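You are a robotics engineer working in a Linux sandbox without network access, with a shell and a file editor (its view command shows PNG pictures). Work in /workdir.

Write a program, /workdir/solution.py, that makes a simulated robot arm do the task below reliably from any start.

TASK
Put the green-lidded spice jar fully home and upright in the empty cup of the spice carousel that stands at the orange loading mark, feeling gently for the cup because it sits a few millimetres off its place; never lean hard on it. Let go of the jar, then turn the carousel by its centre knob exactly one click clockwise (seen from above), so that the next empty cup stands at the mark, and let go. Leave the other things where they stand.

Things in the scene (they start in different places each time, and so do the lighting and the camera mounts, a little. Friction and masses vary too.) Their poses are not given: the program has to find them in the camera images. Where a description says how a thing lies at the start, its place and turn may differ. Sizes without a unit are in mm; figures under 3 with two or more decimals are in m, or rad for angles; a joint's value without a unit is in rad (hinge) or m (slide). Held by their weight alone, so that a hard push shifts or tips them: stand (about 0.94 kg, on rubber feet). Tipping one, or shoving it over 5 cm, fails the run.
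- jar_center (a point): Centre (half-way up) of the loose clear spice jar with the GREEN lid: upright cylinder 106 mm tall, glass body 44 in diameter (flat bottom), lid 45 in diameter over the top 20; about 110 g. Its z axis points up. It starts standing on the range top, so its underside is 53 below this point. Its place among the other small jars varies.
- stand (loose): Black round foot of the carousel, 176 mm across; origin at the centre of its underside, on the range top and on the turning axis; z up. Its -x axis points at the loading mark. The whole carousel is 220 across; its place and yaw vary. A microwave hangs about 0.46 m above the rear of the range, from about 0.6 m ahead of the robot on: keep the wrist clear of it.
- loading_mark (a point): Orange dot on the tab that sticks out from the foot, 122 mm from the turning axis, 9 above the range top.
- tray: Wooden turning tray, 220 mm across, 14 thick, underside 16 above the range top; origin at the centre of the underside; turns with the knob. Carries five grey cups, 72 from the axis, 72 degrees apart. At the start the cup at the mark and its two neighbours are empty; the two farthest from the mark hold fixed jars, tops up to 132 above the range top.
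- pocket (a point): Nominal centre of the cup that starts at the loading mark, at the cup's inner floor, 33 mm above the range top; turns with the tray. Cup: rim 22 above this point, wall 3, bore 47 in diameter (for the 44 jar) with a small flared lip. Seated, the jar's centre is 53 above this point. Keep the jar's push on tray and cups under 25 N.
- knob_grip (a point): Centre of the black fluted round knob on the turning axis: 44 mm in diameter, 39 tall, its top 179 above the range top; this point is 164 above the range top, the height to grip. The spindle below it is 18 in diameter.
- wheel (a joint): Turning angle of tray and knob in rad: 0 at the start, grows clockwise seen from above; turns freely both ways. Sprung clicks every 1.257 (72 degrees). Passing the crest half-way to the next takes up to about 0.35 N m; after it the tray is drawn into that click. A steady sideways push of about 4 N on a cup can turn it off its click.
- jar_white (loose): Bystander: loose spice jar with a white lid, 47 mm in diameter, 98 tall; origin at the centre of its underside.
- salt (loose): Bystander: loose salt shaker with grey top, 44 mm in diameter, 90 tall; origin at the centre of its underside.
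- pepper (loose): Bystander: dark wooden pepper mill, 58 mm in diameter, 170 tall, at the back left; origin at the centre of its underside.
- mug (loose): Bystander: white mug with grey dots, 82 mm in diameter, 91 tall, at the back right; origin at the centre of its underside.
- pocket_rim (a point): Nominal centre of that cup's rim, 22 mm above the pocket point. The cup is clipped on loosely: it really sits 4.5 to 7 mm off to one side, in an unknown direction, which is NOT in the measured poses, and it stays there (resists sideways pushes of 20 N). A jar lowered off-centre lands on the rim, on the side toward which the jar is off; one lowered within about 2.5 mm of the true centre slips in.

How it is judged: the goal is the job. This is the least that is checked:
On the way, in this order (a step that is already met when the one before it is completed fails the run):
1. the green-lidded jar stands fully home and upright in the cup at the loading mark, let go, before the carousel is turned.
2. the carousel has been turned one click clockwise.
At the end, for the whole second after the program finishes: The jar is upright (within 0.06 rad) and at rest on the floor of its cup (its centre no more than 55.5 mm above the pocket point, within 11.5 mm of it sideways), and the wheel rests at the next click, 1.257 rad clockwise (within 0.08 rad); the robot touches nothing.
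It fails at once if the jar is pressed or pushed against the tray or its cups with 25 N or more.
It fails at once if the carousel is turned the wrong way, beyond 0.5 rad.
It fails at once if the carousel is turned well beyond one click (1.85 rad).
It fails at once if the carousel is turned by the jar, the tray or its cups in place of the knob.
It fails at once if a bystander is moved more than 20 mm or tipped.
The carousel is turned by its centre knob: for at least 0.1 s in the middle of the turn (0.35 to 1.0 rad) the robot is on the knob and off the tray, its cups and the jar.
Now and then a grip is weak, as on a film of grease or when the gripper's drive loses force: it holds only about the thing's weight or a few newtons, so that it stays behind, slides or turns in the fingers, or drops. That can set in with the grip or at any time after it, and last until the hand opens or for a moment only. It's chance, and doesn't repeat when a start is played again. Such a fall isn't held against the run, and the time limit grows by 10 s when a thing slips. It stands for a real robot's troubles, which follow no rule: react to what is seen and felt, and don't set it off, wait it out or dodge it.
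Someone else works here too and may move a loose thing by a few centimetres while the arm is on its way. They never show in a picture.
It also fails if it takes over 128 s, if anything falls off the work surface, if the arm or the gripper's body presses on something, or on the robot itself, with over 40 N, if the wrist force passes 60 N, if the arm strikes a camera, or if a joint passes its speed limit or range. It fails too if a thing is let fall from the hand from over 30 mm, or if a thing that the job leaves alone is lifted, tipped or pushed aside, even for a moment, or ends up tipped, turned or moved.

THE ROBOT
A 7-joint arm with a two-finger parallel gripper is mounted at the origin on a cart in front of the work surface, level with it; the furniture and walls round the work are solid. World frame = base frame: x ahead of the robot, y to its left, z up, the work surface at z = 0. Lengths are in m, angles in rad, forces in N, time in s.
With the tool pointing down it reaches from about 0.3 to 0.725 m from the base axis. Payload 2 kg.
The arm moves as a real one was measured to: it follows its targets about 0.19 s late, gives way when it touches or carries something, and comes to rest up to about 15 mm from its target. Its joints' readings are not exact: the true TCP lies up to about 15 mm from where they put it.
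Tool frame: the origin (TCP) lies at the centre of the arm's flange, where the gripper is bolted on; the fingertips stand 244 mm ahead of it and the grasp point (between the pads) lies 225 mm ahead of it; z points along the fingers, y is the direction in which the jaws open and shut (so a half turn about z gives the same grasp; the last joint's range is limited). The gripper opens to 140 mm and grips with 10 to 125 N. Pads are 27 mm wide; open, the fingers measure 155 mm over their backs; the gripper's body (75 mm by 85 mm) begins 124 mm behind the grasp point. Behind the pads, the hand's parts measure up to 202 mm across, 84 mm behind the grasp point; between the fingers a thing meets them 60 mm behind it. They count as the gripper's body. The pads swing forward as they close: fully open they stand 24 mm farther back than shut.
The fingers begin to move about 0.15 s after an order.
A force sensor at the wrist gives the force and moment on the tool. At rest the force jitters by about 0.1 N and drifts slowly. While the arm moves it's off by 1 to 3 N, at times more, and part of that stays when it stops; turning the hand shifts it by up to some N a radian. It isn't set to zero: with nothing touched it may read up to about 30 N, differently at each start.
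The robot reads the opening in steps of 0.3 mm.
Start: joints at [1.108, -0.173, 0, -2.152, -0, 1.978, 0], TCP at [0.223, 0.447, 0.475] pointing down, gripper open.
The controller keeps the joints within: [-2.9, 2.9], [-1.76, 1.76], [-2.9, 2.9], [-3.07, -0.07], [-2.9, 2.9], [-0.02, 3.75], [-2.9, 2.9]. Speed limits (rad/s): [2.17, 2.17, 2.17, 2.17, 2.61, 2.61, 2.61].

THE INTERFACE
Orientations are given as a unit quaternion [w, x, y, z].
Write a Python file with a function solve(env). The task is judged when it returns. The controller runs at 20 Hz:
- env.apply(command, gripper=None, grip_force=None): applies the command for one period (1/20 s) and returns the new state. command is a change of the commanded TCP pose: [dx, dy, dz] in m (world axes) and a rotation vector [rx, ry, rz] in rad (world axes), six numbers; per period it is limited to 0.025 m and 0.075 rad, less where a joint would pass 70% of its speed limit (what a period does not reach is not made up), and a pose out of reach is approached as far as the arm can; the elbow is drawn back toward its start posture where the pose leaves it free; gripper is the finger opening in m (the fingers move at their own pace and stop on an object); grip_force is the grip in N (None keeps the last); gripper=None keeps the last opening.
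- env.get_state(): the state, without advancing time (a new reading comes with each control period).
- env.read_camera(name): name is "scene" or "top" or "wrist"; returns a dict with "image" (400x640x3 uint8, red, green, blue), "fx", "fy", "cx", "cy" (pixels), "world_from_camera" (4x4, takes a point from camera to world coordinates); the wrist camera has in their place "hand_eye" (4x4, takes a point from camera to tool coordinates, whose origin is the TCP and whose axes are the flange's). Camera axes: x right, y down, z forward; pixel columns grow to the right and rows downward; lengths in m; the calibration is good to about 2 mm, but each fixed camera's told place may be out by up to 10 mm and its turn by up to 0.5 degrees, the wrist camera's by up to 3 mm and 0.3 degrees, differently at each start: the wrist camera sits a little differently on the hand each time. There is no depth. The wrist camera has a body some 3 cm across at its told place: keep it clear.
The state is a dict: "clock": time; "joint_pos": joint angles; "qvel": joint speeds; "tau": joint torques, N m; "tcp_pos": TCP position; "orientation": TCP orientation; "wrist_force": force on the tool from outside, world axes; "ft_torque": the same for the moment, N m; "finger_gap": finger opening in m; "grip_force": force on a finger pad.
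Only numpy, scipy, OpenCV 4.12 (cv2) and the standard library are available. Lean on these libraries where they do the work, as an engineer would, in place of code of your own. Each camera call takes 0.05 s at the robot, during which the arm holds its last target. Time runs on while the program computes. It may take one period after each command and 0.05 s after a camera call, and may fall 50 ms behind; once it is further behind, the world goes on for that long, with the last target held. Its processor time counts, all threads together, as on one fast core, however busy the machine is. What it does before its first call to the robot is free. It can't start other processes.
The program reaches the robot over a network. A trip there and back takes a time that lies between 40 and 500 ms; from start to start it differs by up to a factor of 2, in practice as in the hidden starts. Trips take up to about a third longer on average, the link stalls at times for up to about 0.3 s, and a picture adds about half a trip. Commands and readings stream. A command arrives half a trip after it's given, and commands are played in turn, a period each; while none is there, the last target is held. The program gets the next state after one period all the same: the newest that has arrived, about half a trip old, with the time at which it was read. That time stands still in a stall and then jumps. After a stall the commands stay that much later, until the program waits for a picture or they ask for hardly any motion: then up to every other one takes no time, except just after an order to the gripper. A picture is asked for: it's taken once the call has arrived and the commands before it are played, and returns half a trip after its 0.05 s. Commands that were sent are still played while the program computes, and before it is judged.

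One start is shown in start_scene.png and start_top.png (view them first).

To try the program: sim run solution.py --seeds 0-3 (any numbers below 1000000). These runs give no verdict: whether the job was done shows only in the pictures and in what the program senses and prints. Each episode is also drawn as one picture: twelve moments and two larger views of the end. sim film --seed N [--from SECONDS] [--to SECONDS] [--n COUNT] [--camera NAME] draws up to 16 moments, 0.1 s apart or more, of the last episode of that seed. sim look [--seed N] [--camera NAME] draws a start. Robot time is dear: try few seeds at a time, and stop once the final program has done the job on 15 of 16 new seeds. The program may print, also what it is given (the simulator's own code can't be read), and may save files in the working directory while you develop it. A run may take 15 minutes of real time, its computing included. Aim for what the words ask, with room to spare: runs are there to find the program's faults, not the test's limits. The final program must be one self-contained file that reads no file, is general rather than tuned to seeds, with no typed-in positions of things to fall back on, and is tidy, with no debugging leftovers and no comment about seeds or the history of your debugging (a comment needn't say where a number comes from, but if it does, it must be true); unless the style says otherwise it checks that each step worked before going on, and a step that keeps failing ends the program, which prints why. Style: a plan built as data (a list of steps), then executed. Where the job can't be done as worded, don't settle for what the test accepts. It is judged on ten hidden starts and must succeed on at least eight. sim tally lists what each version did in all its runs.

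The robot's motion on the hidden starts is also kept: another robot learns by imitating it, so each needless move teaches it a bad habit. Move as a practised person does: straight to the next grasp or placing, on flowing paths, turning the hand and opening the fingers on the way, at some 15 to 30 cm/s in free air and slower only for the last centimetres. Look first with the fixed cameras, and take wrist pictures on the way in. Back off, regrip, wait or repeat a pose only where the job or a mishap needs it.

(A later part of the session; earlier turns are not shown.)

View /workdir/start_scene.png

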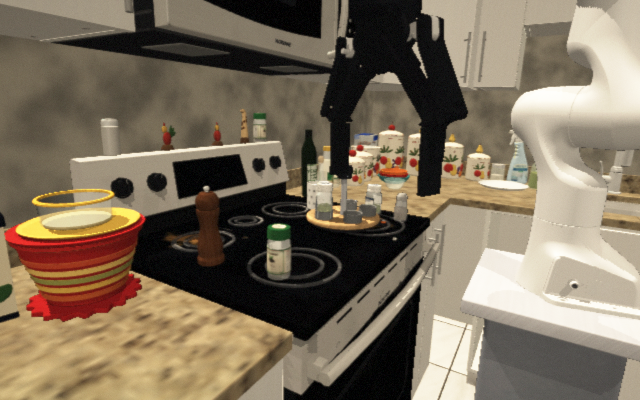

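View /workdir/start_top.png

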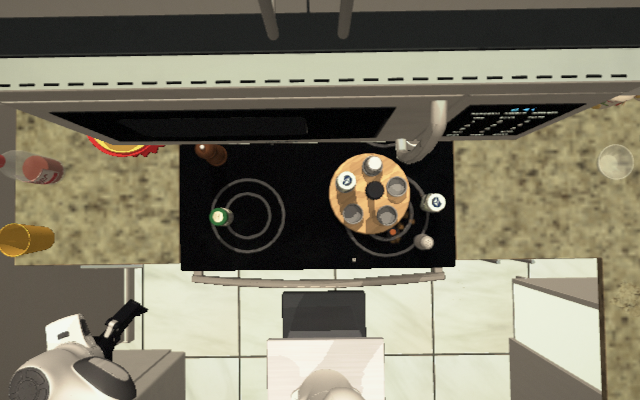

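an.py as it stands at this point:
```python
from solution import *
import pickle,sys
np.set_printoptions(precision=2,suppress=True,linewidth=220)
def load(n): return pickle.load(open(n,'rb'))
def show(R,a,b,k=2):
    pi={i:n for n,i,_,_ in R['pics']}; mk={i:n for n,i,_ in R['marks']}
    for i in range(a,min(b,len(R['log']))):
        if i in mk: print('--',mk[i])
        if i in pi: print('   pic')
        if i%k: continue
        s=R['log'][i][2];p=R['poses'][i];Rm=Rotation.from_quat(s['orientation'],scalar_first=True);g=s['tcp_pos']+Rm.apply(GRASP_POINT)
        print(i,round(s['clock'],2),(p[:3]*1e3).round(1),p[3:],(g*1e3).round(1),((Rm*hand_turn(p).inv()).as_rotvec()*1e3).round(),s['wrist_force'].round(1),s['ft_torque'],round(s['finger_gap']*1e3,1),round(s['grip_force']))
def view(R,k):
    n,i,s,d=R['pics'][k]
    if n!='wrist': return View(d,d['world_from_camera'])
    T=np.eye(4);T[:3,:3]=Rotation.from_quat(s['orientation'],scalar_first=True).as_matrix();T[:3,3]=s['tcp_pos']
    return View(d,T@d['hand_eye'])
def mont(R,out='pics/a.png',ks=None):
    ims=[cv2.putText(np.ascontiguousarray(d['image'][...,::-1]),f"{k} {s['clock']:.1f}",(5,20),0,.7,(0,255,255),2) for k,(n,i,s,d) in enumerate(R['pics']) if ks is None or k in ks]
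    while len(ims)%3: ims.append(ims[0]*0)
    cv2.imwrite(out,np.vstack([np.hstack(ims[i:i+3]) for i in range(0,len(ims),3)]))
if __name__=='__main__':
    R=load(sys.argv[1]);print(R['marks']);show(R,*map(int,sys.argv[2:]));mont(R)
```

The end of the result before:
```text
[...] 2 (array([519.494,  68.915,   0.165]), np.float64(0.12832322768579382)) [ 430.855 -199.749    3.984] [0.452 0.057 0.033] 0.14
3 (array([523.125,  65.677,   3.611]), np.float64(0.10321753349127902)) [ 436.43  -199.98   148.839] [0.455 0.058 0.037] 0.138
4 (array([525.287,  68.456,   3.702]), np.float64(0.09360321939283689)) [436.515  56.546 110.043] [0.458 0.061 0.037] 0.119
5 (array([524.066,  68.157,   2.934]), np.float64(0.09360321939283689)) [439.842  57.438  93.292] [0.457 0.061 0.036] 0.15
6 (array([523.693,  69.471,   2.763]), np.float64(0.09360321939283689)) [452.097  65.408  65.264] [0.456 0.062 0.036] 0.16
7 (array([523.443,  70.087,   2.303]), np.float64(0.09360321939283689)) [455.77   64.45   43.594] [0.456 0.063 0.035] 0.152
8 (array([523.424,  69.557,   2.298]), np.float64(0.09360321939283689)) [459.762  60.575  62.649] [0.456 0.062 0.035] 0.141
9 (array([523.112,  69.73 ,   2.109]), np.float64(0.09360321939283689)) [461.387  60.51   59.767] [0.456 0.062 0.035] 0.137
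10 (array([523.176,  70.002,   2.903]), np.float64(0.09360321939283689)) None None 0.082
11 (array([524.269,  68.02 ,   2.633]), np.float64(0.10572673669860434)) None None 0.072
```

```bash
cd /workdir; mkdir -p old; mv data/r_* old/; cat solution.py wrap.txt > dev.py; time sim run dev.py --seeds 1,4,5,6
```

```text
seed 1: ran (22.21 s)
  peaks (forces smoothed over 0.04 s; joint_speed as a share of its limit): {'wrist_N': 9.85, 'joint_speed': 0.34}
  printed:
      [0.0-0.4] survey the range: jar [528.4, -231.5, 0.0] cup None car ([496.2, -18.8, 0.0], 0.53) pt [223.5, 447.8, 250.8] grip None
      [0.4-4.5] reach for the jar: jar [542.3, -255.3, 5.2] cup None car ([496.2, -18.8, 5.2], 0.53) pt [527.4, -230.1, 150.8] grip None
      [4.5-6.6] grasp the jar: jar [542.3, -255.3, 5.2] cup None car ([496.2, -18.8, 5.2], 0.53) pt [543.2, -254.2, 76.5] grip [-21.3, 3.0, 69.9]
      [6.6-8.1] carry the jar: jar [509.1, -188.3, 91.6] cup None car ([496.2, -18.8, 5.2], 0.53) pt [509.8, -185.4, 164.7] grip [-21.3, 3.0, 69.9]
        sight: cup [445.7 -74.   33.8] jar-cup [  7.4 -35.3  59.2] offset 7.4
      [8.1-13.4] seat the jar: jar [445.8, -72.4, 37.1] cup [445.7, -74.0, 33.8] car ([512.2, -42.3, 0.8], 0.54) pt [446.2, -68.7, 110.2] grip [-21.4, 3.1, 69.9]
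      [13.4-15.9] take the knob: jar [445.8, -72.4, 37.1] cup [445.7, -74.0, 33.8] car ([513.3, -42.9, -0.9], 0.53) pt [508.4, -40.4, 166.8] grip [-21.4, 3.1, 69.9]
    15.9 s, take the knob: the jar does not stand in its cup
      [15.9-17.8] find the jar: jar [445.8, -72.4, 37.1] cup [445.7, -74.0, 33.8] car ([513.3, -42.9, -0.9], 0.53) pt [446.7, -71.3, 220.5] grip [-21.4, 3.1, 69.9]
    17.8 s, find the jar: no standing jar is to be seen
      [17.8-19.3] find the jar: jar [445.8, -72.4, 37.1] cup [445.7, -74.0, 33.8] car ([513.3, -42.9, -0.9], 0.53) pt [446.7, -71.3, 220.5] grip [-21.4, 3.1, 69.9]
    19.3 s, find the jar: no standing jar is to be seen
      [19.3-20.7] find the jar: jar [445.8, -72.4, 37.1] cup [445.7, -74.0, 33.8] car ([513.3, -42.9, -0.9], 0.53) pt [446.7, -71.3, 220.5] grip [-21.4, 3.1, 69.9]
    20.7 s, find the jar: no standing jar is to be seen
    giving up: 'find the jar' failed 3 times
      trip 0.34
       data/r_2736368423112.pkl
seed 4: ran (28.92 s, 0.05 s of it while the program computed)
  peaks (forces smoothed over 0.04 s; joint_speed as a share of its limit): {'wrist_N': 7.64, 'joint_speed': 0.48}
  printed:
      [0.0-0.5] survey the range: jar [498.2, -237.4, 0.0] cup None car ([484.3, 128.1, 0.0], -0.52) pt [223.5, 447.8, 250.8] grip None
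      [0.5-4.6] reach for the jar: jar [514.7, -249.6, 3.1] cup None car ([484.3, 128.1, 3.1], -0.52) pt [498.9, -236.7, 151.5] grip None
      [4.6-6.8] grasp the jar: jar [514.7, -249.6, 3.1] cup None car ([484.3, 128.1, 3.1], -0.52) pt [513.6, -248.6, 74.1] grip [-14.9, 1.1, 70.7]
      [6.8-9.2] carry the jar: jar [412.8, 44.0, 88.6] cup None car ([484.3, 128.1, 3.1], -0.52) pt [414.8, 45.2, 160.9] grip [-14.9, 1.1, 70.7]
        sight: cup [442.2 152.5  34. ] jar-cup [-56.8 -35.2  56.1] offset 3.2
      [9.2-14.9] seat the jar: jar [449.6, 155.3, 56.3] cup [442.2, 152.5, 34.0] car ([501.4, 122.6, -1.3], -0.51) pt [449.6, 156.3, 129.1] grip [-14.8, 1.1, 71.3]
    14.9 s, seat the jar: the jar landed on the rim
        sight: cup [441.4 154.6  33.1] jar-cup [-1.3 -4.6 33.3] offset 3.7
      [14.9-19.8] seat the jar: jar [439.5, 156.9, 33.8] cup [441.4, 154.6, 33.1] car ([501.5, 122.0, 0.1], -0.51) pt [440.2, 157.9, 107.2] grip [-14.7, 1.1, 71.8]
      [19.8-23.3] take the knob: jar [439.5, 156.9, 33.8] cup [441.2, 154.7, 30.0] car ([501.6, 121.5, -1.8], -0.5) pt [499.1, 122.4, 165.9] grip [-14.7, 1.1, 71.8]
      [23.3-26.5] turn the knob: jar [439.5, 156.9, 33.8] cup [441.2, 154.7, 30.0] car ([501.6, 121.5, -1.8], -0.5) pt [498.7, 120.3, 173.5] grip [-14.7, 1.1, 71.8]
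    done: the jar is in its cup and the carousel has turned 1.23 rad
      [26.5-27.4] check the click: jar [439.5, 156.9, 33.8] cup [441.2, 154.7, 30.0] car ([502.4, 119.6, -1.4], -0.51) pt [487.8, 141.4, 222.5] grip [-14.7, 1.1, 71.8]
      trip 0.42
       data/r_2774957398717.pkl
seed 5: ran (20.02 s)
  peaks (forces smoothed over 0.04 s; joint_speed as a share of its limit): {'wrist_N': 7.57, 'joint_speed': 0.47}
  printed:
      [0.0-0.5] survey the range: jar [435.5, 310.6, 0.0] cup None car ([519.6, 92.9, 0.0], -0.26) pt [223.5, 447.8, 250.8] grip None
      [0.5-3.0] reach for the jar: jar [442.2, 314.2, 3.2] cup None car ([519.6, 92.9, 3.2], -0.26) pt [433.3, 307.8, 148.5] grip None
      [3.0-5.1] grasp the jar: jar [442.2, 314.2, 3.2] cup None car ([519.6, 92.9, 3.2], -0.26) pt [442.9, 314.6, 76.8] grip [-15.5, -0.1, 73.2]
      [5.1-6.5] carry the jar: jar [454.0, 251.0, 89.8] cup None car ([519.6, 92.9, 3.2], -0.26) pt [456.2, 251.8, 164.6] grip [-15.5, -0.1, 73.2]
        sight: cup [455.6 115.4  32.3] jar-cup [-3.4 50.9 53.7] offset 6.6
      [6.5-11.2] seat the jar: jar [454.1, 115.0, 34.1] cup [455.6, 115.4, 32.3] car ([529.4, 91.7, -0.7], -0.26) pt [456.1, 115.5, 110.2] grip [-15.1, 0.1, 74.7]
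      [11.2-14.5] take the knob: jar [454.1, 115.0, 34.1] cup [454.4, 113.7, 30.2] car ([528.1, 89.0, -1.0], -0.26) pt [527.1, 90.2, 165.6] grip [-15.1, 0.1, 74.7]
      [14.5-17.7] turn the knob: jar [454.1, 115.0, 34.1] cup [454.4, 113.7, 30.2] car ([528.1, 89.0, -1.0], -0.26) pt [527.6, 87.8, 176.6] grip [-15.1, 0.1, 74.7]
    done: the jar is in its cup and the carousel has turned 1.23 rad
      [17.7-18.6] check the click: jar [454.1, 115.0, 34.1] cup [454.4, 113.7, 30.2] car ([531.1, 89.8, -0.5], -0.26) pt [516.1, 109.4, 222.6] grip [-15.1, 0.1, 74.7]
      trip 0.36
       data/r_2728724336562.pkl
seed 6: ran (21.72 s)
  peaks (forces smoothed over 0.04 s; joint_speed as a share of its limit): {'wrist_N': 10.2, 'joint_speed': 0.49}
  printed:
      [0.0-0.4] survey the range: jar [393.1, -193.3, 0.0] cup None car ([522.9, 96.8, 0.0], -0.15) pt [223.5, 447.8, 250.8] grip None
      [0.4-4.3] reach for the jar: jar [399.9, -193.4, 2.5] cup None car ([522.9, 96.8, 2.5], -0.15) pt [391.3, -188.2, 149.0] grip None
      [4.3-6.3] grasp the jar: jar [399.9, -193.4, 2.5] cup None car ([522.9, 96.8, 2.5], -0.15) pt [401.4, -196.0, 76.7] grip [-15.6, 0.3, 71.0]
      [6.3-8.2] carry the jar: jar [420.8, -21.4, 88.8] cup None car ([522.9, 96.8, 2.5], -0.15) pt [424.2, -20.2, 161.4] grip [-15.6, 0.3, 71.0]
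        sight: cup [465.  106.9  37.1] jar-cup [-38.2 -56.1  52.5] offset 2.6
      [8.2-12.9] seat the jar: jar [463.9, 108.9, 37.6] cup [465.0, 106.9, 37.1] car ([533.7, 95.5, 4.1], -0.15) pt [466.9, 109.8, 110.6] grip [-15.7, 0.5, 71.3]
      [12.9-16.2] take the knob: jar [463.9, 108.9, 37.6] cup [464.1, 108.7, 33.0] car ([532.5, 95.9, 2.8], -0.15) pt [530.7, 94.5, 170.8] grip [-15.7, 0.5, 71.3]
      [16.2-19.4] turn the knob: jar [463.9, 108.9, 37.6] cup [464.1, 108.7, 33.0] car ([532.5, 95.9, 2.8], -0.15) pt [531.1, 92.0, 180.3] grip [-15.7, 0.5, 71.3]
    done: the jar is in its cup and the carousel has turned 1.24 rad
      [19.4-20.1] check the click: jar [463.9, 108.9, 37.6] cup [464.1, 108.7, 33.0] car ([535.3, 96.4, 3.8], -0.15) pt [518.1, 112.4, 228.2] grip [-15.7, 0.5, 71.3]
      trip 0.34
       data/r_2739607849204.pkl
seed 1 drawn, picture: /workdir/pics/film_24_1.png
seed 4 drawn, picture: /workdir/pics/film_24_4.png
seed 5 drawn, picture: /workdir/pics/film_24_5.png
seed 6 drawn, picture: /workdir/pics/film_24_6.png
4 run

real	3m21.488s
user	0m0.081s
sys	0m0.039s
```

```bash
cd /workdir; python3 an.py data/r_2774957398717.pkl 150 520 3; python3 - <<'E'
from an import *
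R=load('data/r_2736368423112.pkl');v=view(R,5)
m=v.colour((48, 80, 25), (85, 255, 255));print([ (k,s['clock']) for k,(n,i,s,d) in enumerate(R['pics'])])
g=np.clip(v.greenness*2+128,0,255).astype(np.uint8)
cv2.imwrite('pics/b.png',cv2.resize(np.hstack([v.image[30:230,200:420,::-1],np.dstack([m*255]*3)[30:230,200:420],np.dstack([g]*3)[30:230,200:420]]),None,fx=2.8,fy=2.8))
p=green_patch(v,np.array([.446,-.074,.13]),.05);print(None if p is None else (centroid(p),cv2.contourArea(p)))
E
```

View /workdir/pics/b.png

```text
[('survey the range', 0, 0.0), ('reach for the jar', 0, 0.45), ('grasp the jar', 69, 4.6417), ('carry the jar', 99, 6.8083), ('seat the jar', 147, 9.2417), ('seat the jar', 234, 14.8583), ('take the knob', 318, 19.7833), ('turn the knob', 376, 23.3), ('check the click', 440, 26.5083)]
150 9.44 [384.6 120.  165.1] [-0.17  0.2 ] [397.5  90.2 161.5] [-5.  9.  7.] [-15.4   2.4  -6.2] [ 0.3   1.08 -0.06] 44.2 35
   pic
153 10.22 [388.9 122.6 164.4] [-0.17  0.2 ] [386.4 118.6 163.7] [-3.  4. -1.] [-16.1   0.8  -6.8] [ 0.18  1.06 -0.11] 44.2 35
156 10.36 [403.7 131.9 161.9] [-0.17  0.2 ] [386.4 118.7 163.7] [-3.  4. -1.] [-16.    0.6  -7.1] [ 0.19  1.07 -0.1 ] 44.2 35
159 10.5 [420.1 142.1 159.1] [-0.17  0.2 ] [386.4 118.7 163.7] [-3.  4. -0.] [-16.4   0.5  -6.9] [ 0.19  1.06 -0.1 ] 44.2 35
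162 10.67 [435.5 151.6 155.9] [-0.17  0.2 ] [386.3 118.9 163.7] [-3.  4. -1.] [-16.2   0.6  -6.6] [ 0.18  1.04 -0.1 ] 44.2 35
165 10.82 [441.3 155.2 149.3] [-0.17  0.2 ] [389.9 120.8 163.7] [-7. -1. -2.] [-16.9  -0.2  -7.6] [ 0.13  1.19 -0.12] 44.2 35
168 10.94 [441.4 155.2 146.1] [-0.17  0.2 ] [399.4 125.7 164. ] [-7. -9. -3.] [-16.1   1.   -6.3] [ 0.18  1.15 -0.11] 44.2 35
171 11.08 [441.4 155.2 146.1] [-0.17  0.2 ] [414.4 133.8 163. ] [ -7. -13.  -3.] [-16.3   1.3  -5.4] [ 0.18  1.09 -0.11] 44.2 35
174 11.23 [442.4 156.2 146.1] [-0.17  0.2 ] [429.6 143.4 159.1] [ -5. -10.  -3.] [-16.2   1.2  -5.9] [ 0.25  1.02 -0.08] 44.2 35
177 11.34 [444.6 158.5 145.8] [-0.17  0.2 ] [436.5 148.2 153.3] [-2. -5. -3.] [-16.4   1.2  -6.8] [ 0.26  0.93 -0.07] 44.2 35
180 11.57 [445.4 158.8 142. ] [-0.17  0.2 ] [437.3 150.8 141.6] [-3.  7. -2.] [-16.3   0.6  -7.7] [ 0.21  1.06 -0.1 ] 44.2 35
183 11.72 [446.3 158.6 138.3] [-0.17  0.2 ] [437.  151.1 141.2] [-4.  7. -2.] [-15.8   0.9  -7.2] [ 0.2   1.04 -0.1 ] 44.2 35
186 11.88 [447.  158.7 137. ] [-0.17  0.2 ] [439.1 152.7 143.1] [-3.  3. -2.] [-17.    0.   -6.2] [ 0.18  1.07 -0.11] 44.2 35
189 12.0 [447.  158.6 137. ] [-0.17  0.2 ] [441.2 154.7 144. ] [-3.  1. -2.] [-15.6   0.6  -6.1] [ 0.23  1.   -0.09] 44.2 35
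192 12.17 [446.8 158.3 137. ] [-0.17  0.2 ] [442.  154.9 140.8] [-4.  3. -2.] [-16.1   0.9  -6.1] [ 0.21  1.06 -0.1 ] 44.2 35
195 12.31 [446.8 158.1 133.3] [-0.17  0.2 ] [443.  154.8 137.1] [-4.  4. -2.] [-16.3   0.5  -6.9] [ 0.2   1.04 -0.09] 44.2 35
198 12.44 [446.8 158.1 129.5] [-0.17  0.2 ] [442.9 154.4 134.7] [-4.  7. -3.] [-16.5   0.8  -6.9] [ 0.19  1.07 -0.11] 44.2 35
201 12.6 [447.1 158.2 125.8] [-0.17  0.2 ] [442.8 154.3 134.3] [-4.  8. -2.] [-16.    1.   -6.7] [ 0.22  1.02 -0.1 ] 44.2 35
204 12.72 [447.2 158.1 123.8] [-0.17  0.2 ] [442.9 154.3 134.4] [-4.  7. -2.] [-16.3   1.1  -6.5] [ 0.22  1.03 -0.1 ] 44.2 35
207 12.93 [447.1 158.  123.7] [-0.17  0.2 ] [444.3 154.7 132.8] [-4.  4. -2.] [-16.6   0.7  -6.2] [ 0.2   1.04 -0.1 ] 44.2 35
210 13.07 [446.7 157.8 120.2] [-0.17  0.2 ] [445.  154.9 129.4] [-3.  4. -2.] [-17.5   0.6  -3. ] [ 0.06  1.15 -0.14] 44.2 35
213 13.21 [446.7 157.8 118.8] [-0.17  0.2 ] [447.2 155.5 129.4] [-2. -3. -2.] [-16.6   1.1  -2.7] [ 0.13  1.06 -0.12] 44.2 35
216 13.36 [446.7 157.8 118.8] [-0.17  0.2 ] [447.9 155.6 129.4] [-2. -5. -2.] [-16.8   0.8  -2.6] [ 0.15  1.05 -0.11] 44.2 35
219 13.47 [446.7 157.8 118.8] [-0.17  0.2 ] [447.9 155.7 129.3] [-2. -5. -2.] [-16.7   0.9  -2.2] [ 0.14  1.07 -0.11] 44.2 35
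   pic
222 14.31 [446.6 157.8 119. ] [-0.17  0.2 ] [449.6 156.2 129.1] [ -0. -12.  -2.] [-17.3   0.9  -0.2] [ 0.07  1.1  -0.13] 44.2 35
225 14.47 [444.7 156.8 124.8] [-0.17  0.2 ] [449.6 156.2 129.1] [ -0. -12.  -2.] [-17.3   0.8  -0.1] [ 0.08  1.1  -0.12] 44.2 35
228 14.62 [441.7 155.2 134. ] [-0.17  0.2 ] [449.6 156.2 129.1] [ -0. -12.  -2.] [-17.2   0.7  -0.2] [ 0.07  1.11 -0.12] 44.2 35
231 14.78 [439.2 153.9 141.5] [-0.17  0.2 ] [449.6 156.2 129.1] [  0. -12.  -2.] [-17.2   0.5  -0.2] [ 0.06  1.11 -0.13] 44.2 35
-- seat the jar
234 14.91 [438.9 153.7 142.6] [-0.17  0.2 ] [449.6 156.2 129.1] [  1. -12.  -2.] [-16.8   0.3  -1.4] [-0.04  1.05 -0.15] 44.2 35
237 15.07 [438.9 153.7 142.6] [-0.17  0.2 ] [449.3 156.  129.5] [  3. -10.  -4.] [-15.8   0.7  -5.3] [ 0.24  0.81 -0.09] 44.2 35
   pic
240 15.92 [438.7 155.5 144.4] [-0.17  0.2 ] [440.6 151.3 139.4] [-7.  2. -5.] [-16.1   0.6  -6.6] [ 0.21  1.05 -0.11] 44.2 35
243 16.08 [438.4 157.3 146.3] [-0.17  0.2 ] [440.6 151.3 139.4] [-7.  2. -5.] [-16.2   0.7  -6.3] [ 0.21  1.06 -0.1 ] 44.2 35
246 16.19 [438.4 157.3 142.6] [-0.17  0.2 ] [440.6 151.3 139.4] [-7.  2. -5.] [-16.2   0.5  -6.5] [ 0.21  1.07 -0.11] 44.2 35
249 16.38 [438.5 157.4 138.8] [-0.17  0.2 ] [440.6 151.3 139.4] [-7.  2. -5.] [-16.2   0.5  -6.6] [ 0.2   1.06 -0.1 ] 44.2 35
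252 16.52 [438.6 157.6 137.3] [-0.17  0.2 ] [440.1 152.  139.7] [-8.  3. -3.] [-16.1   0.3  -6.6] [ 0.2   1.06 -0.1 ] 44.2 35
255 16.67 [438.9 158.  137.3] [-0.17  0.2 ] [439.6 153.6 140.7] [-8.  2.  0.] [-15.8   0.7  -6.2] [ 0.23  1.01 -0.1 ] 44.2 35
258 16.81 [439.1 158.2 136. ] [-0.17  0.2 ] [439.2 154.4 140.5] [-8.  2.  1.] [-16.2   0.7  -6.3] [ 0.23  1.03 -0.09] 44.2 35
261 16.96 [439.6 158.2 132.3] [-0.17  0.2 ] [437.9 154.  138.9] [-7.  4. -0.] [-16.5   0.6  -6. ] [ 0.19  1.05 -0.1 ] 44.2 35
264 17.12 [440.5 158.3 128.5] [-0.17  0.2 ] [436.9 153.9 136.6] [-7.  6. -1.] [-16.5   0.8  -6.6] [ 0.22  1.03 -0.1 ] 44.2 35
267 17.27 [441.4 158.5 126.9] [-0.17  0.2 ] [436.5 154.2 135.9] [-6.  8. -2.] [-16.4   0.2  -6.5] [ 0.21  1.06 -0.1 ] 44.2 35
270 17.43 [442.2 158.5 126.6] [-0.17  0.2 ] [436.8 154.9 135.4] [-5.  7. -2.] [-16.4   0.5  -6.7] [ 0.2   1.05 -0.1 ] 44.2 35
273 17.57 [442.4 158.3 125.2] [-0.17  0.2 ] [438.  155.3 133.3] [-3.  5. -2.] [-16.2   1.2  -6.1] [ 0.21  1.03 -0.1 ] 44.2 35
276 17.73 [442.4 158.1 121.6] [-0.17  0.2 ] [438.5 155.3 128.6] [-3.  5. -2.] [-15.5   0.5  -6.7] [ 0.2   1.06 -0.1 ] 44.2 35
279 17.88 [442.4 158.1 117.9] [-0.17  0.2 ] [439.4 155.9 126.1] [-2.  4. -2.] [-16.2   1.4  -6.5] [ 0.33  1.01 -0.08] 44.2 35
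282 18.01 [442.4 158.1 116.3] [-0.17  0.2 ] [439.6 156.1 125.2] [-2.  5. -2.] [-15.9   1.   -6.6] [ 0.32  1.03 -0.09] 44.2 35
285 18.14 [442.4 158.1 115.5] [-0.17  0.2 ] [439.9 156.1 124.5] [-2.  4. -2.] [-16.2   1.   -6.3] [ 0.33  1.04 -0.08] 44.2 35
288 18.3 [442.4 158.1 114.5] [-0.17  0.2 ] [440.5 156.3 122.6] [-1.  4. -2.] [-16.8   0.3  -7.3] [ 0.38  1.13 -0.08] 44.2 35
291 18.45 [442.4 158.1 111.2] [-0.17  0.2 ] [440.5 156.6 119. ] [-1.  4. -2.] [-16.9   1.2  -6.1] [ 0.4   1.13 -0.07] 44.2 35
294 18.62 [442.4 158.1 107.5] [-0.17  0.2 ] [440.1 156.6 115.5] [-1.  6. -2.] [-16.5   1.2  -6.8] [ 0.4   1.11 -0.07] 44.2 35
297 18.78 [442.4 158.1 105.5] [-0.17  0.2 ] [440.2 156.7 114.5] [-1.  6. -2.] [-16.8   1.   -6.7] [ 0.42  1.14 -0.08] 44.2 35
300 18.93 [442.4 158.1 105. ] [-0.17  0.2 ] [440.3 156.8 113.7] [-1.  6. -2.] [-16.7   1.2  -6. ] [ 0.43  1.19 -0.08] 44.2 35
303 19.07 [442.4 158.1 103.3] [-0.17  0.2 ] [440.  156.9 111.5] [-1.  5. -2.] [-16.7   1.4  -6.2] [ 0.47  1.21 -0.07] 44.2 35
306 19.23 [442.4 158.1 100. ] [-0.17  0.2 ] [439.8 157.1 107.9] [-1.  5. -2.] [-17.1   1.6  -6.2] [ 0.52  1.25 -0.05] 44.2 35
309 19.38 [442.4 158.1  98.1] [-0.17  0.2 ] [440.1 157.6 107.3] [-0.  3. -2.] [-18.1   1.2  -2.2] [ 0.35  1.53 -0.14] 44.2 35
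312 19.53 [442.4 158.1  98.1] [-0.17  0.2 ] [440.1 157.6 107.3] [-0.  3. -3.] [-18.5   1.2  -2.3] [ 0.4   1.62 -0.12] 44.2 35
315 19.68 [442.4 158.1  98.1] [-0.17  0.2 ] [440.1 157.6 107.2] [-1.  3. -3.] [-19.    1.   -0.7] [ 0.4   1.79 -0.13] 44.2 35
-- take the knob
318 19.82 [442.4 158.1  98.1] [-0.17  0.2 ] [440.3 158.  107.1] [-0.  0. -4.] [-20.2   1.5   1.3] [ 0.41  2.   -0.16] 44.2 35
321 19.96 [442.4 158.1  98.1] [-0.17  0.2 ] [440.4 158.4 107.1] [ 0. -1. -4.] [-20.2   1.5   1.5] [ 0.39  1.99 -0.17] 44.2 35
324 20.13 [442.4 158.1 103.7] [-0.17  0.2 ] [440.4 158.4 107.1] [ 0. -1. -4.] [-20.1   1.6   1.4] [ 0.42  2.01 -0.16] 44.2 35
327 20.28 [442.4 158.1 127.5] [-0.17  0.2 ] [440.4 158.4 107.1] [ 0. -1. -4.] [-20.    1.5   1.5] [ 0.42  2.   -0.16] 44.2 35
330 20.43 [442.4 158.  156.6] [-0.17  0.2 ] [440.7 158.1 106.4] [-0. -2. -4.] [-15.7   0.6  -4.7] [ 0.2   0.97 -0.08] 58.1 0
333 20.55 [444.1 153.  177.6] [-0.12  0.2 ] [440.5 156.2 102.7] [ -2.   3. -50.] [-16.3  -0.1  -5.7] [ 0.14  1.02 -0.11] 79.9 0
336 20.73 [448.7 139.6 184.3] [-0.   0.2] [441.6 155.5 103.5] [  -2.    6. -174.] [-16.8   0.4  -6.1] [ 0.2   1.01 -0.1 ] 79.9 0
339 20.85 [453.8 124.8 188.5] [0.13 0.2 ] [443.2 154.8 113.8] [  -9.   12. -308.] [-16.9  -0.4  -6.5] [ 0.17  1.01 -0.1 ] 79.9 0
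342 21.0 [462.5 115.2 190.4] [0.23 0.2 ] [446.1 154.9 141.4] [ -14.   14. -404.] [-16.8   0.9  -5.5] [ 0.23  0.97 -0.12] 79.9 0
345 21.18 [479.2 117.3 187.7] [0.25 0.2 ] [450.3 151.8 175.5] [  -9.    2. -368.] [-16.8   2.6  -4.4] [ 0.26  0.99 -0.09] 79.9 0
348 21.32 [495.7 121.5 183.2] [0.25 0.2 ] [455.6 141.6 187. ] [  -3.   -9. -275.] [-15.6   1.8  -3.6] [ 0.18  1.   -0.09] 79.9 0
351 21.49 [501.5 123.  175.4] [0.25 0.2 ] [460.4 120.9 190.3] [  -4.   -6. -135.] [-17.7   1.6  -4. ] [-0.01  0.91 -0.11] 79.9 0
354 21.62 [501.7 123.  168.4] [0.25 0.2 ] [464.1 110.1 190.6] [ -3.  -3. -57.] [-16.5  -1.7  -5.1] [-0.16  1.07 -0.13] 79.9 0
357 21.79 [501.7 123.  167.1] [0.25 0.2 ] [475.3 110.4 192.4] [  1. -10. -17.] [-17.2  -0.4  -4.5] [-0.09  1.06 -0.12] 79.9 0
360 21.91 [501.7 123.  167.1] [0.25 0.2 ] [486.5 115.  190.7] [  1. -12.  -8.] [-17.   -0.1  -4.4] [-0.04  0.98 -0.11] 79.9 0
   pic
363 22.73 [501.7 123.  167.1] [0.25 0.2 ] [498.9 122.  165.6] [-2.  1. -1.] [-16.5   0.   -5.1] [-0.05  1.   -0.12] 79.9 0
366 22.88 [501.7 123.  167.1] [0.25 0.2 ] [499.  121.9 165.6] [-2.  1. -1.] [-16.4  -0.   -5.1] [-0.05  1.   -0.12] 79.9 0
369 23.03 [501.7 123.  167.1] [0.25 0.2 ] [499.  121.8 165.6] [-2.  1. -1.] [-16.4   0.1  -5.4] [-0.06  1.   -0.11] 79.9 0
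372 23.18 [501.7 123.  167.1] [0.25 0.2 ] [499.  121.9 165.6] [-2.  1. -1.] [-16.3   0.   -5.5] [-0.05  0.98 -0.11] 72.0 0
375 23.3 [501.7 123.  167.1] [0.25 0.2 ] [499.1 122.4 165.9] [-1.  1. -1.] [-20.2   1.1   1. ] [0.01 2.13 0.23] 42.3 35
-- turn the knob
378 23.49 [501.6 123.  167.1] [0.24 0.2 ] [499.  122.5 166.1] [-2.  0. 12.] [-19.2  -0.4  -4.7] [-0.27  1.77 -0.11] 42.3 35
381 23.63 [501.5 123.  167. ] [0.17 0.2 ] [499.  122.5 166.1] [-2.  0. 79.] [-18.3  -0.3  -5.8] [-0.18  1.57 -0.09] 42.3 35
384 23.78 [501.2 122.9 166.9] [0.05 0.2 ] [498.9 122.5 166.1] [ -2.   0. 203.] [-18.2  -0.   -5.9] [-0.16  1.49 -0.09] 42.3 35
387 23.91 [501.  122.8 166.8] [-0.09  0.2 ] [498.9 122.5 166.1] [ -2.   1. 338.] [-18.   -0.2  -5.7] [-0.13  1.49 -0.06] 42.3 35
390 24.03 [500.7 122.8 166.6] [-0.22  0.2 ] [498.9 122.5 166.1] [ -3.   1. 470.] [-18.    0.1  -5.7] [ 0.01  1.5  -0.01] 42.3 35
393 24.19 [500.4 122.7 166.5] [-0.36  0.2 ] [499.  122.5 166.1] [  1.   0. 556.] [-17.   -0.1  -5.6] [-0.37  1.45  0.06] 42.3 35
396 24.38 [500.1 122.6 166.4] [-0.49  0.2 ] [498.8 122.8 166.2] [  0.  -2. 561.] [-16.2  -0.2  -6.5] [-0.11  0.92  0.14] 42.3 35
399 24.5 [499.8 122.6 166.2] [-0.63  0.2 ] [498.9 122.9 166.2] [  0.  -2. 598.] [-14.8  -0.   -7.5] [0.1  0.84 0.19] 42.3 35
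402 24.61 [499.6 122.5 166.1] [-0.76  0.2 ] [498.9 123.  166.2] [  1.  -2. 638.] [-15.6   0.7  -7.7] [0.28 0.79 0.19] 42.3 35
405 24.83 [499.3 122.4 166. ] [-0.89  0.2 ] [499.  123.  166.2] [  4.  -4. 562.] [-15.   -0.7  -7.2] [0.5  0.56 0.01] 42.3 35
408 24.96 [499.1 122.4 165.9] [-0.98  0.2 ] [499.  123.  166.2] [  6.  -6. 532.] [-15.3  -0.3  -8. ] [ 0.59  0.42 -0.14] 42.3 35
411 25.1 [499.1 122.4 165.9] [-1.01  0.2 ] [499.1 122.9 166.1] [  8.  -7. 423.] [-13.6  -0.6  -7.3] [ 0.69  0.25 -0.24] 42.3 35
414 25.28 [499.1 122.4 165.9] [-1.01  0.2 ] [499.2 122.8 166.1] [  9.  -9. 253.] [-13.8   1.7  -8. ] [ 0.78  0.07 -0.23] 42.3 35
417 25.37 [499.1 122.4 165.9] [-1.01  0.2 ] [499.3 122.7 166. ] [ 10. -10. 180.] [-13.8   0.4  -7.4] [ 0.79  0.03 -0.19] 42.3 35
420 25.58 [499.1 122.4 165.9] [-1.01  0.2 ] [499.5 122.6 166. ] [  9. -10.  42.] [-15.4   0.5  -6.6] [ 0.85  0.19 -0.13] 42.3 35
423 25.71 [499.1 122.4 166.1] [-1.01  0.2 ] [499.6 122.5 165.9] [10. -9. 11.] [-15.9   1.2  -6.5] [ 1.03  0.34 -0.08] 42.3 35
426 25.82 [499.1 122.4 173.6] [-1.01  0.2 ] [499.6 122.4 165.9] [ 10. -10.   1.] [-16.1   1.4  -6.4] [ 1.12  0.38 -0.05] 42.3 35
429 25.98 [498.2 123.7 191.2] [-1.01  0.2 ] [499.5 122.4 165.9] [ 11. -10.  -3.] [-16.2   1.7  -6. ] [ 1.14  0.37 -0.03] 42.3 35
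432 26.15 [493.2 131.7 206.8] [-1.01  0.2 ] [497.9 120.6 165.7] [ 4. -3. -3.] [-14.5   1.8  -4.7] [ 0.5   0.75 -0.03] 75.2 0
435 26.32 [487.2 141.2 218.1] [-1.01  0.2 ] [498.1 120.3 167. ] [ 2. -2. -4.] [-15.4   1.2  -5.9] [ 0.51  0.73 -0.02] 79.9 0
438 26.47 [485.7 143.5 220.8] [-1.01  0.2 ] [498.4 120.4 170.9] [-1.  2. -5.] [-15.9   1.5  -6.1] [ 0.54  0.76 -0.02] 79.9 0
-- check the click
441 26.59 [485.7 143.5 220.9] [-1.01  0.2 ] [499.3 120.4 181.1] [-7.  4. -6.] [-14.3   0.9  -5.7] [ 0.5   0.69 -0.01] 79.9 0
[(0, 0.3833), (1, 4.4833), (2, 6.6), (3, 8.9083), (4, 15.8583), (5, 17.7917), (6, 19.2917), (7, 20.675)]
(array([286.02, 205.1 ]), 313.5)
```

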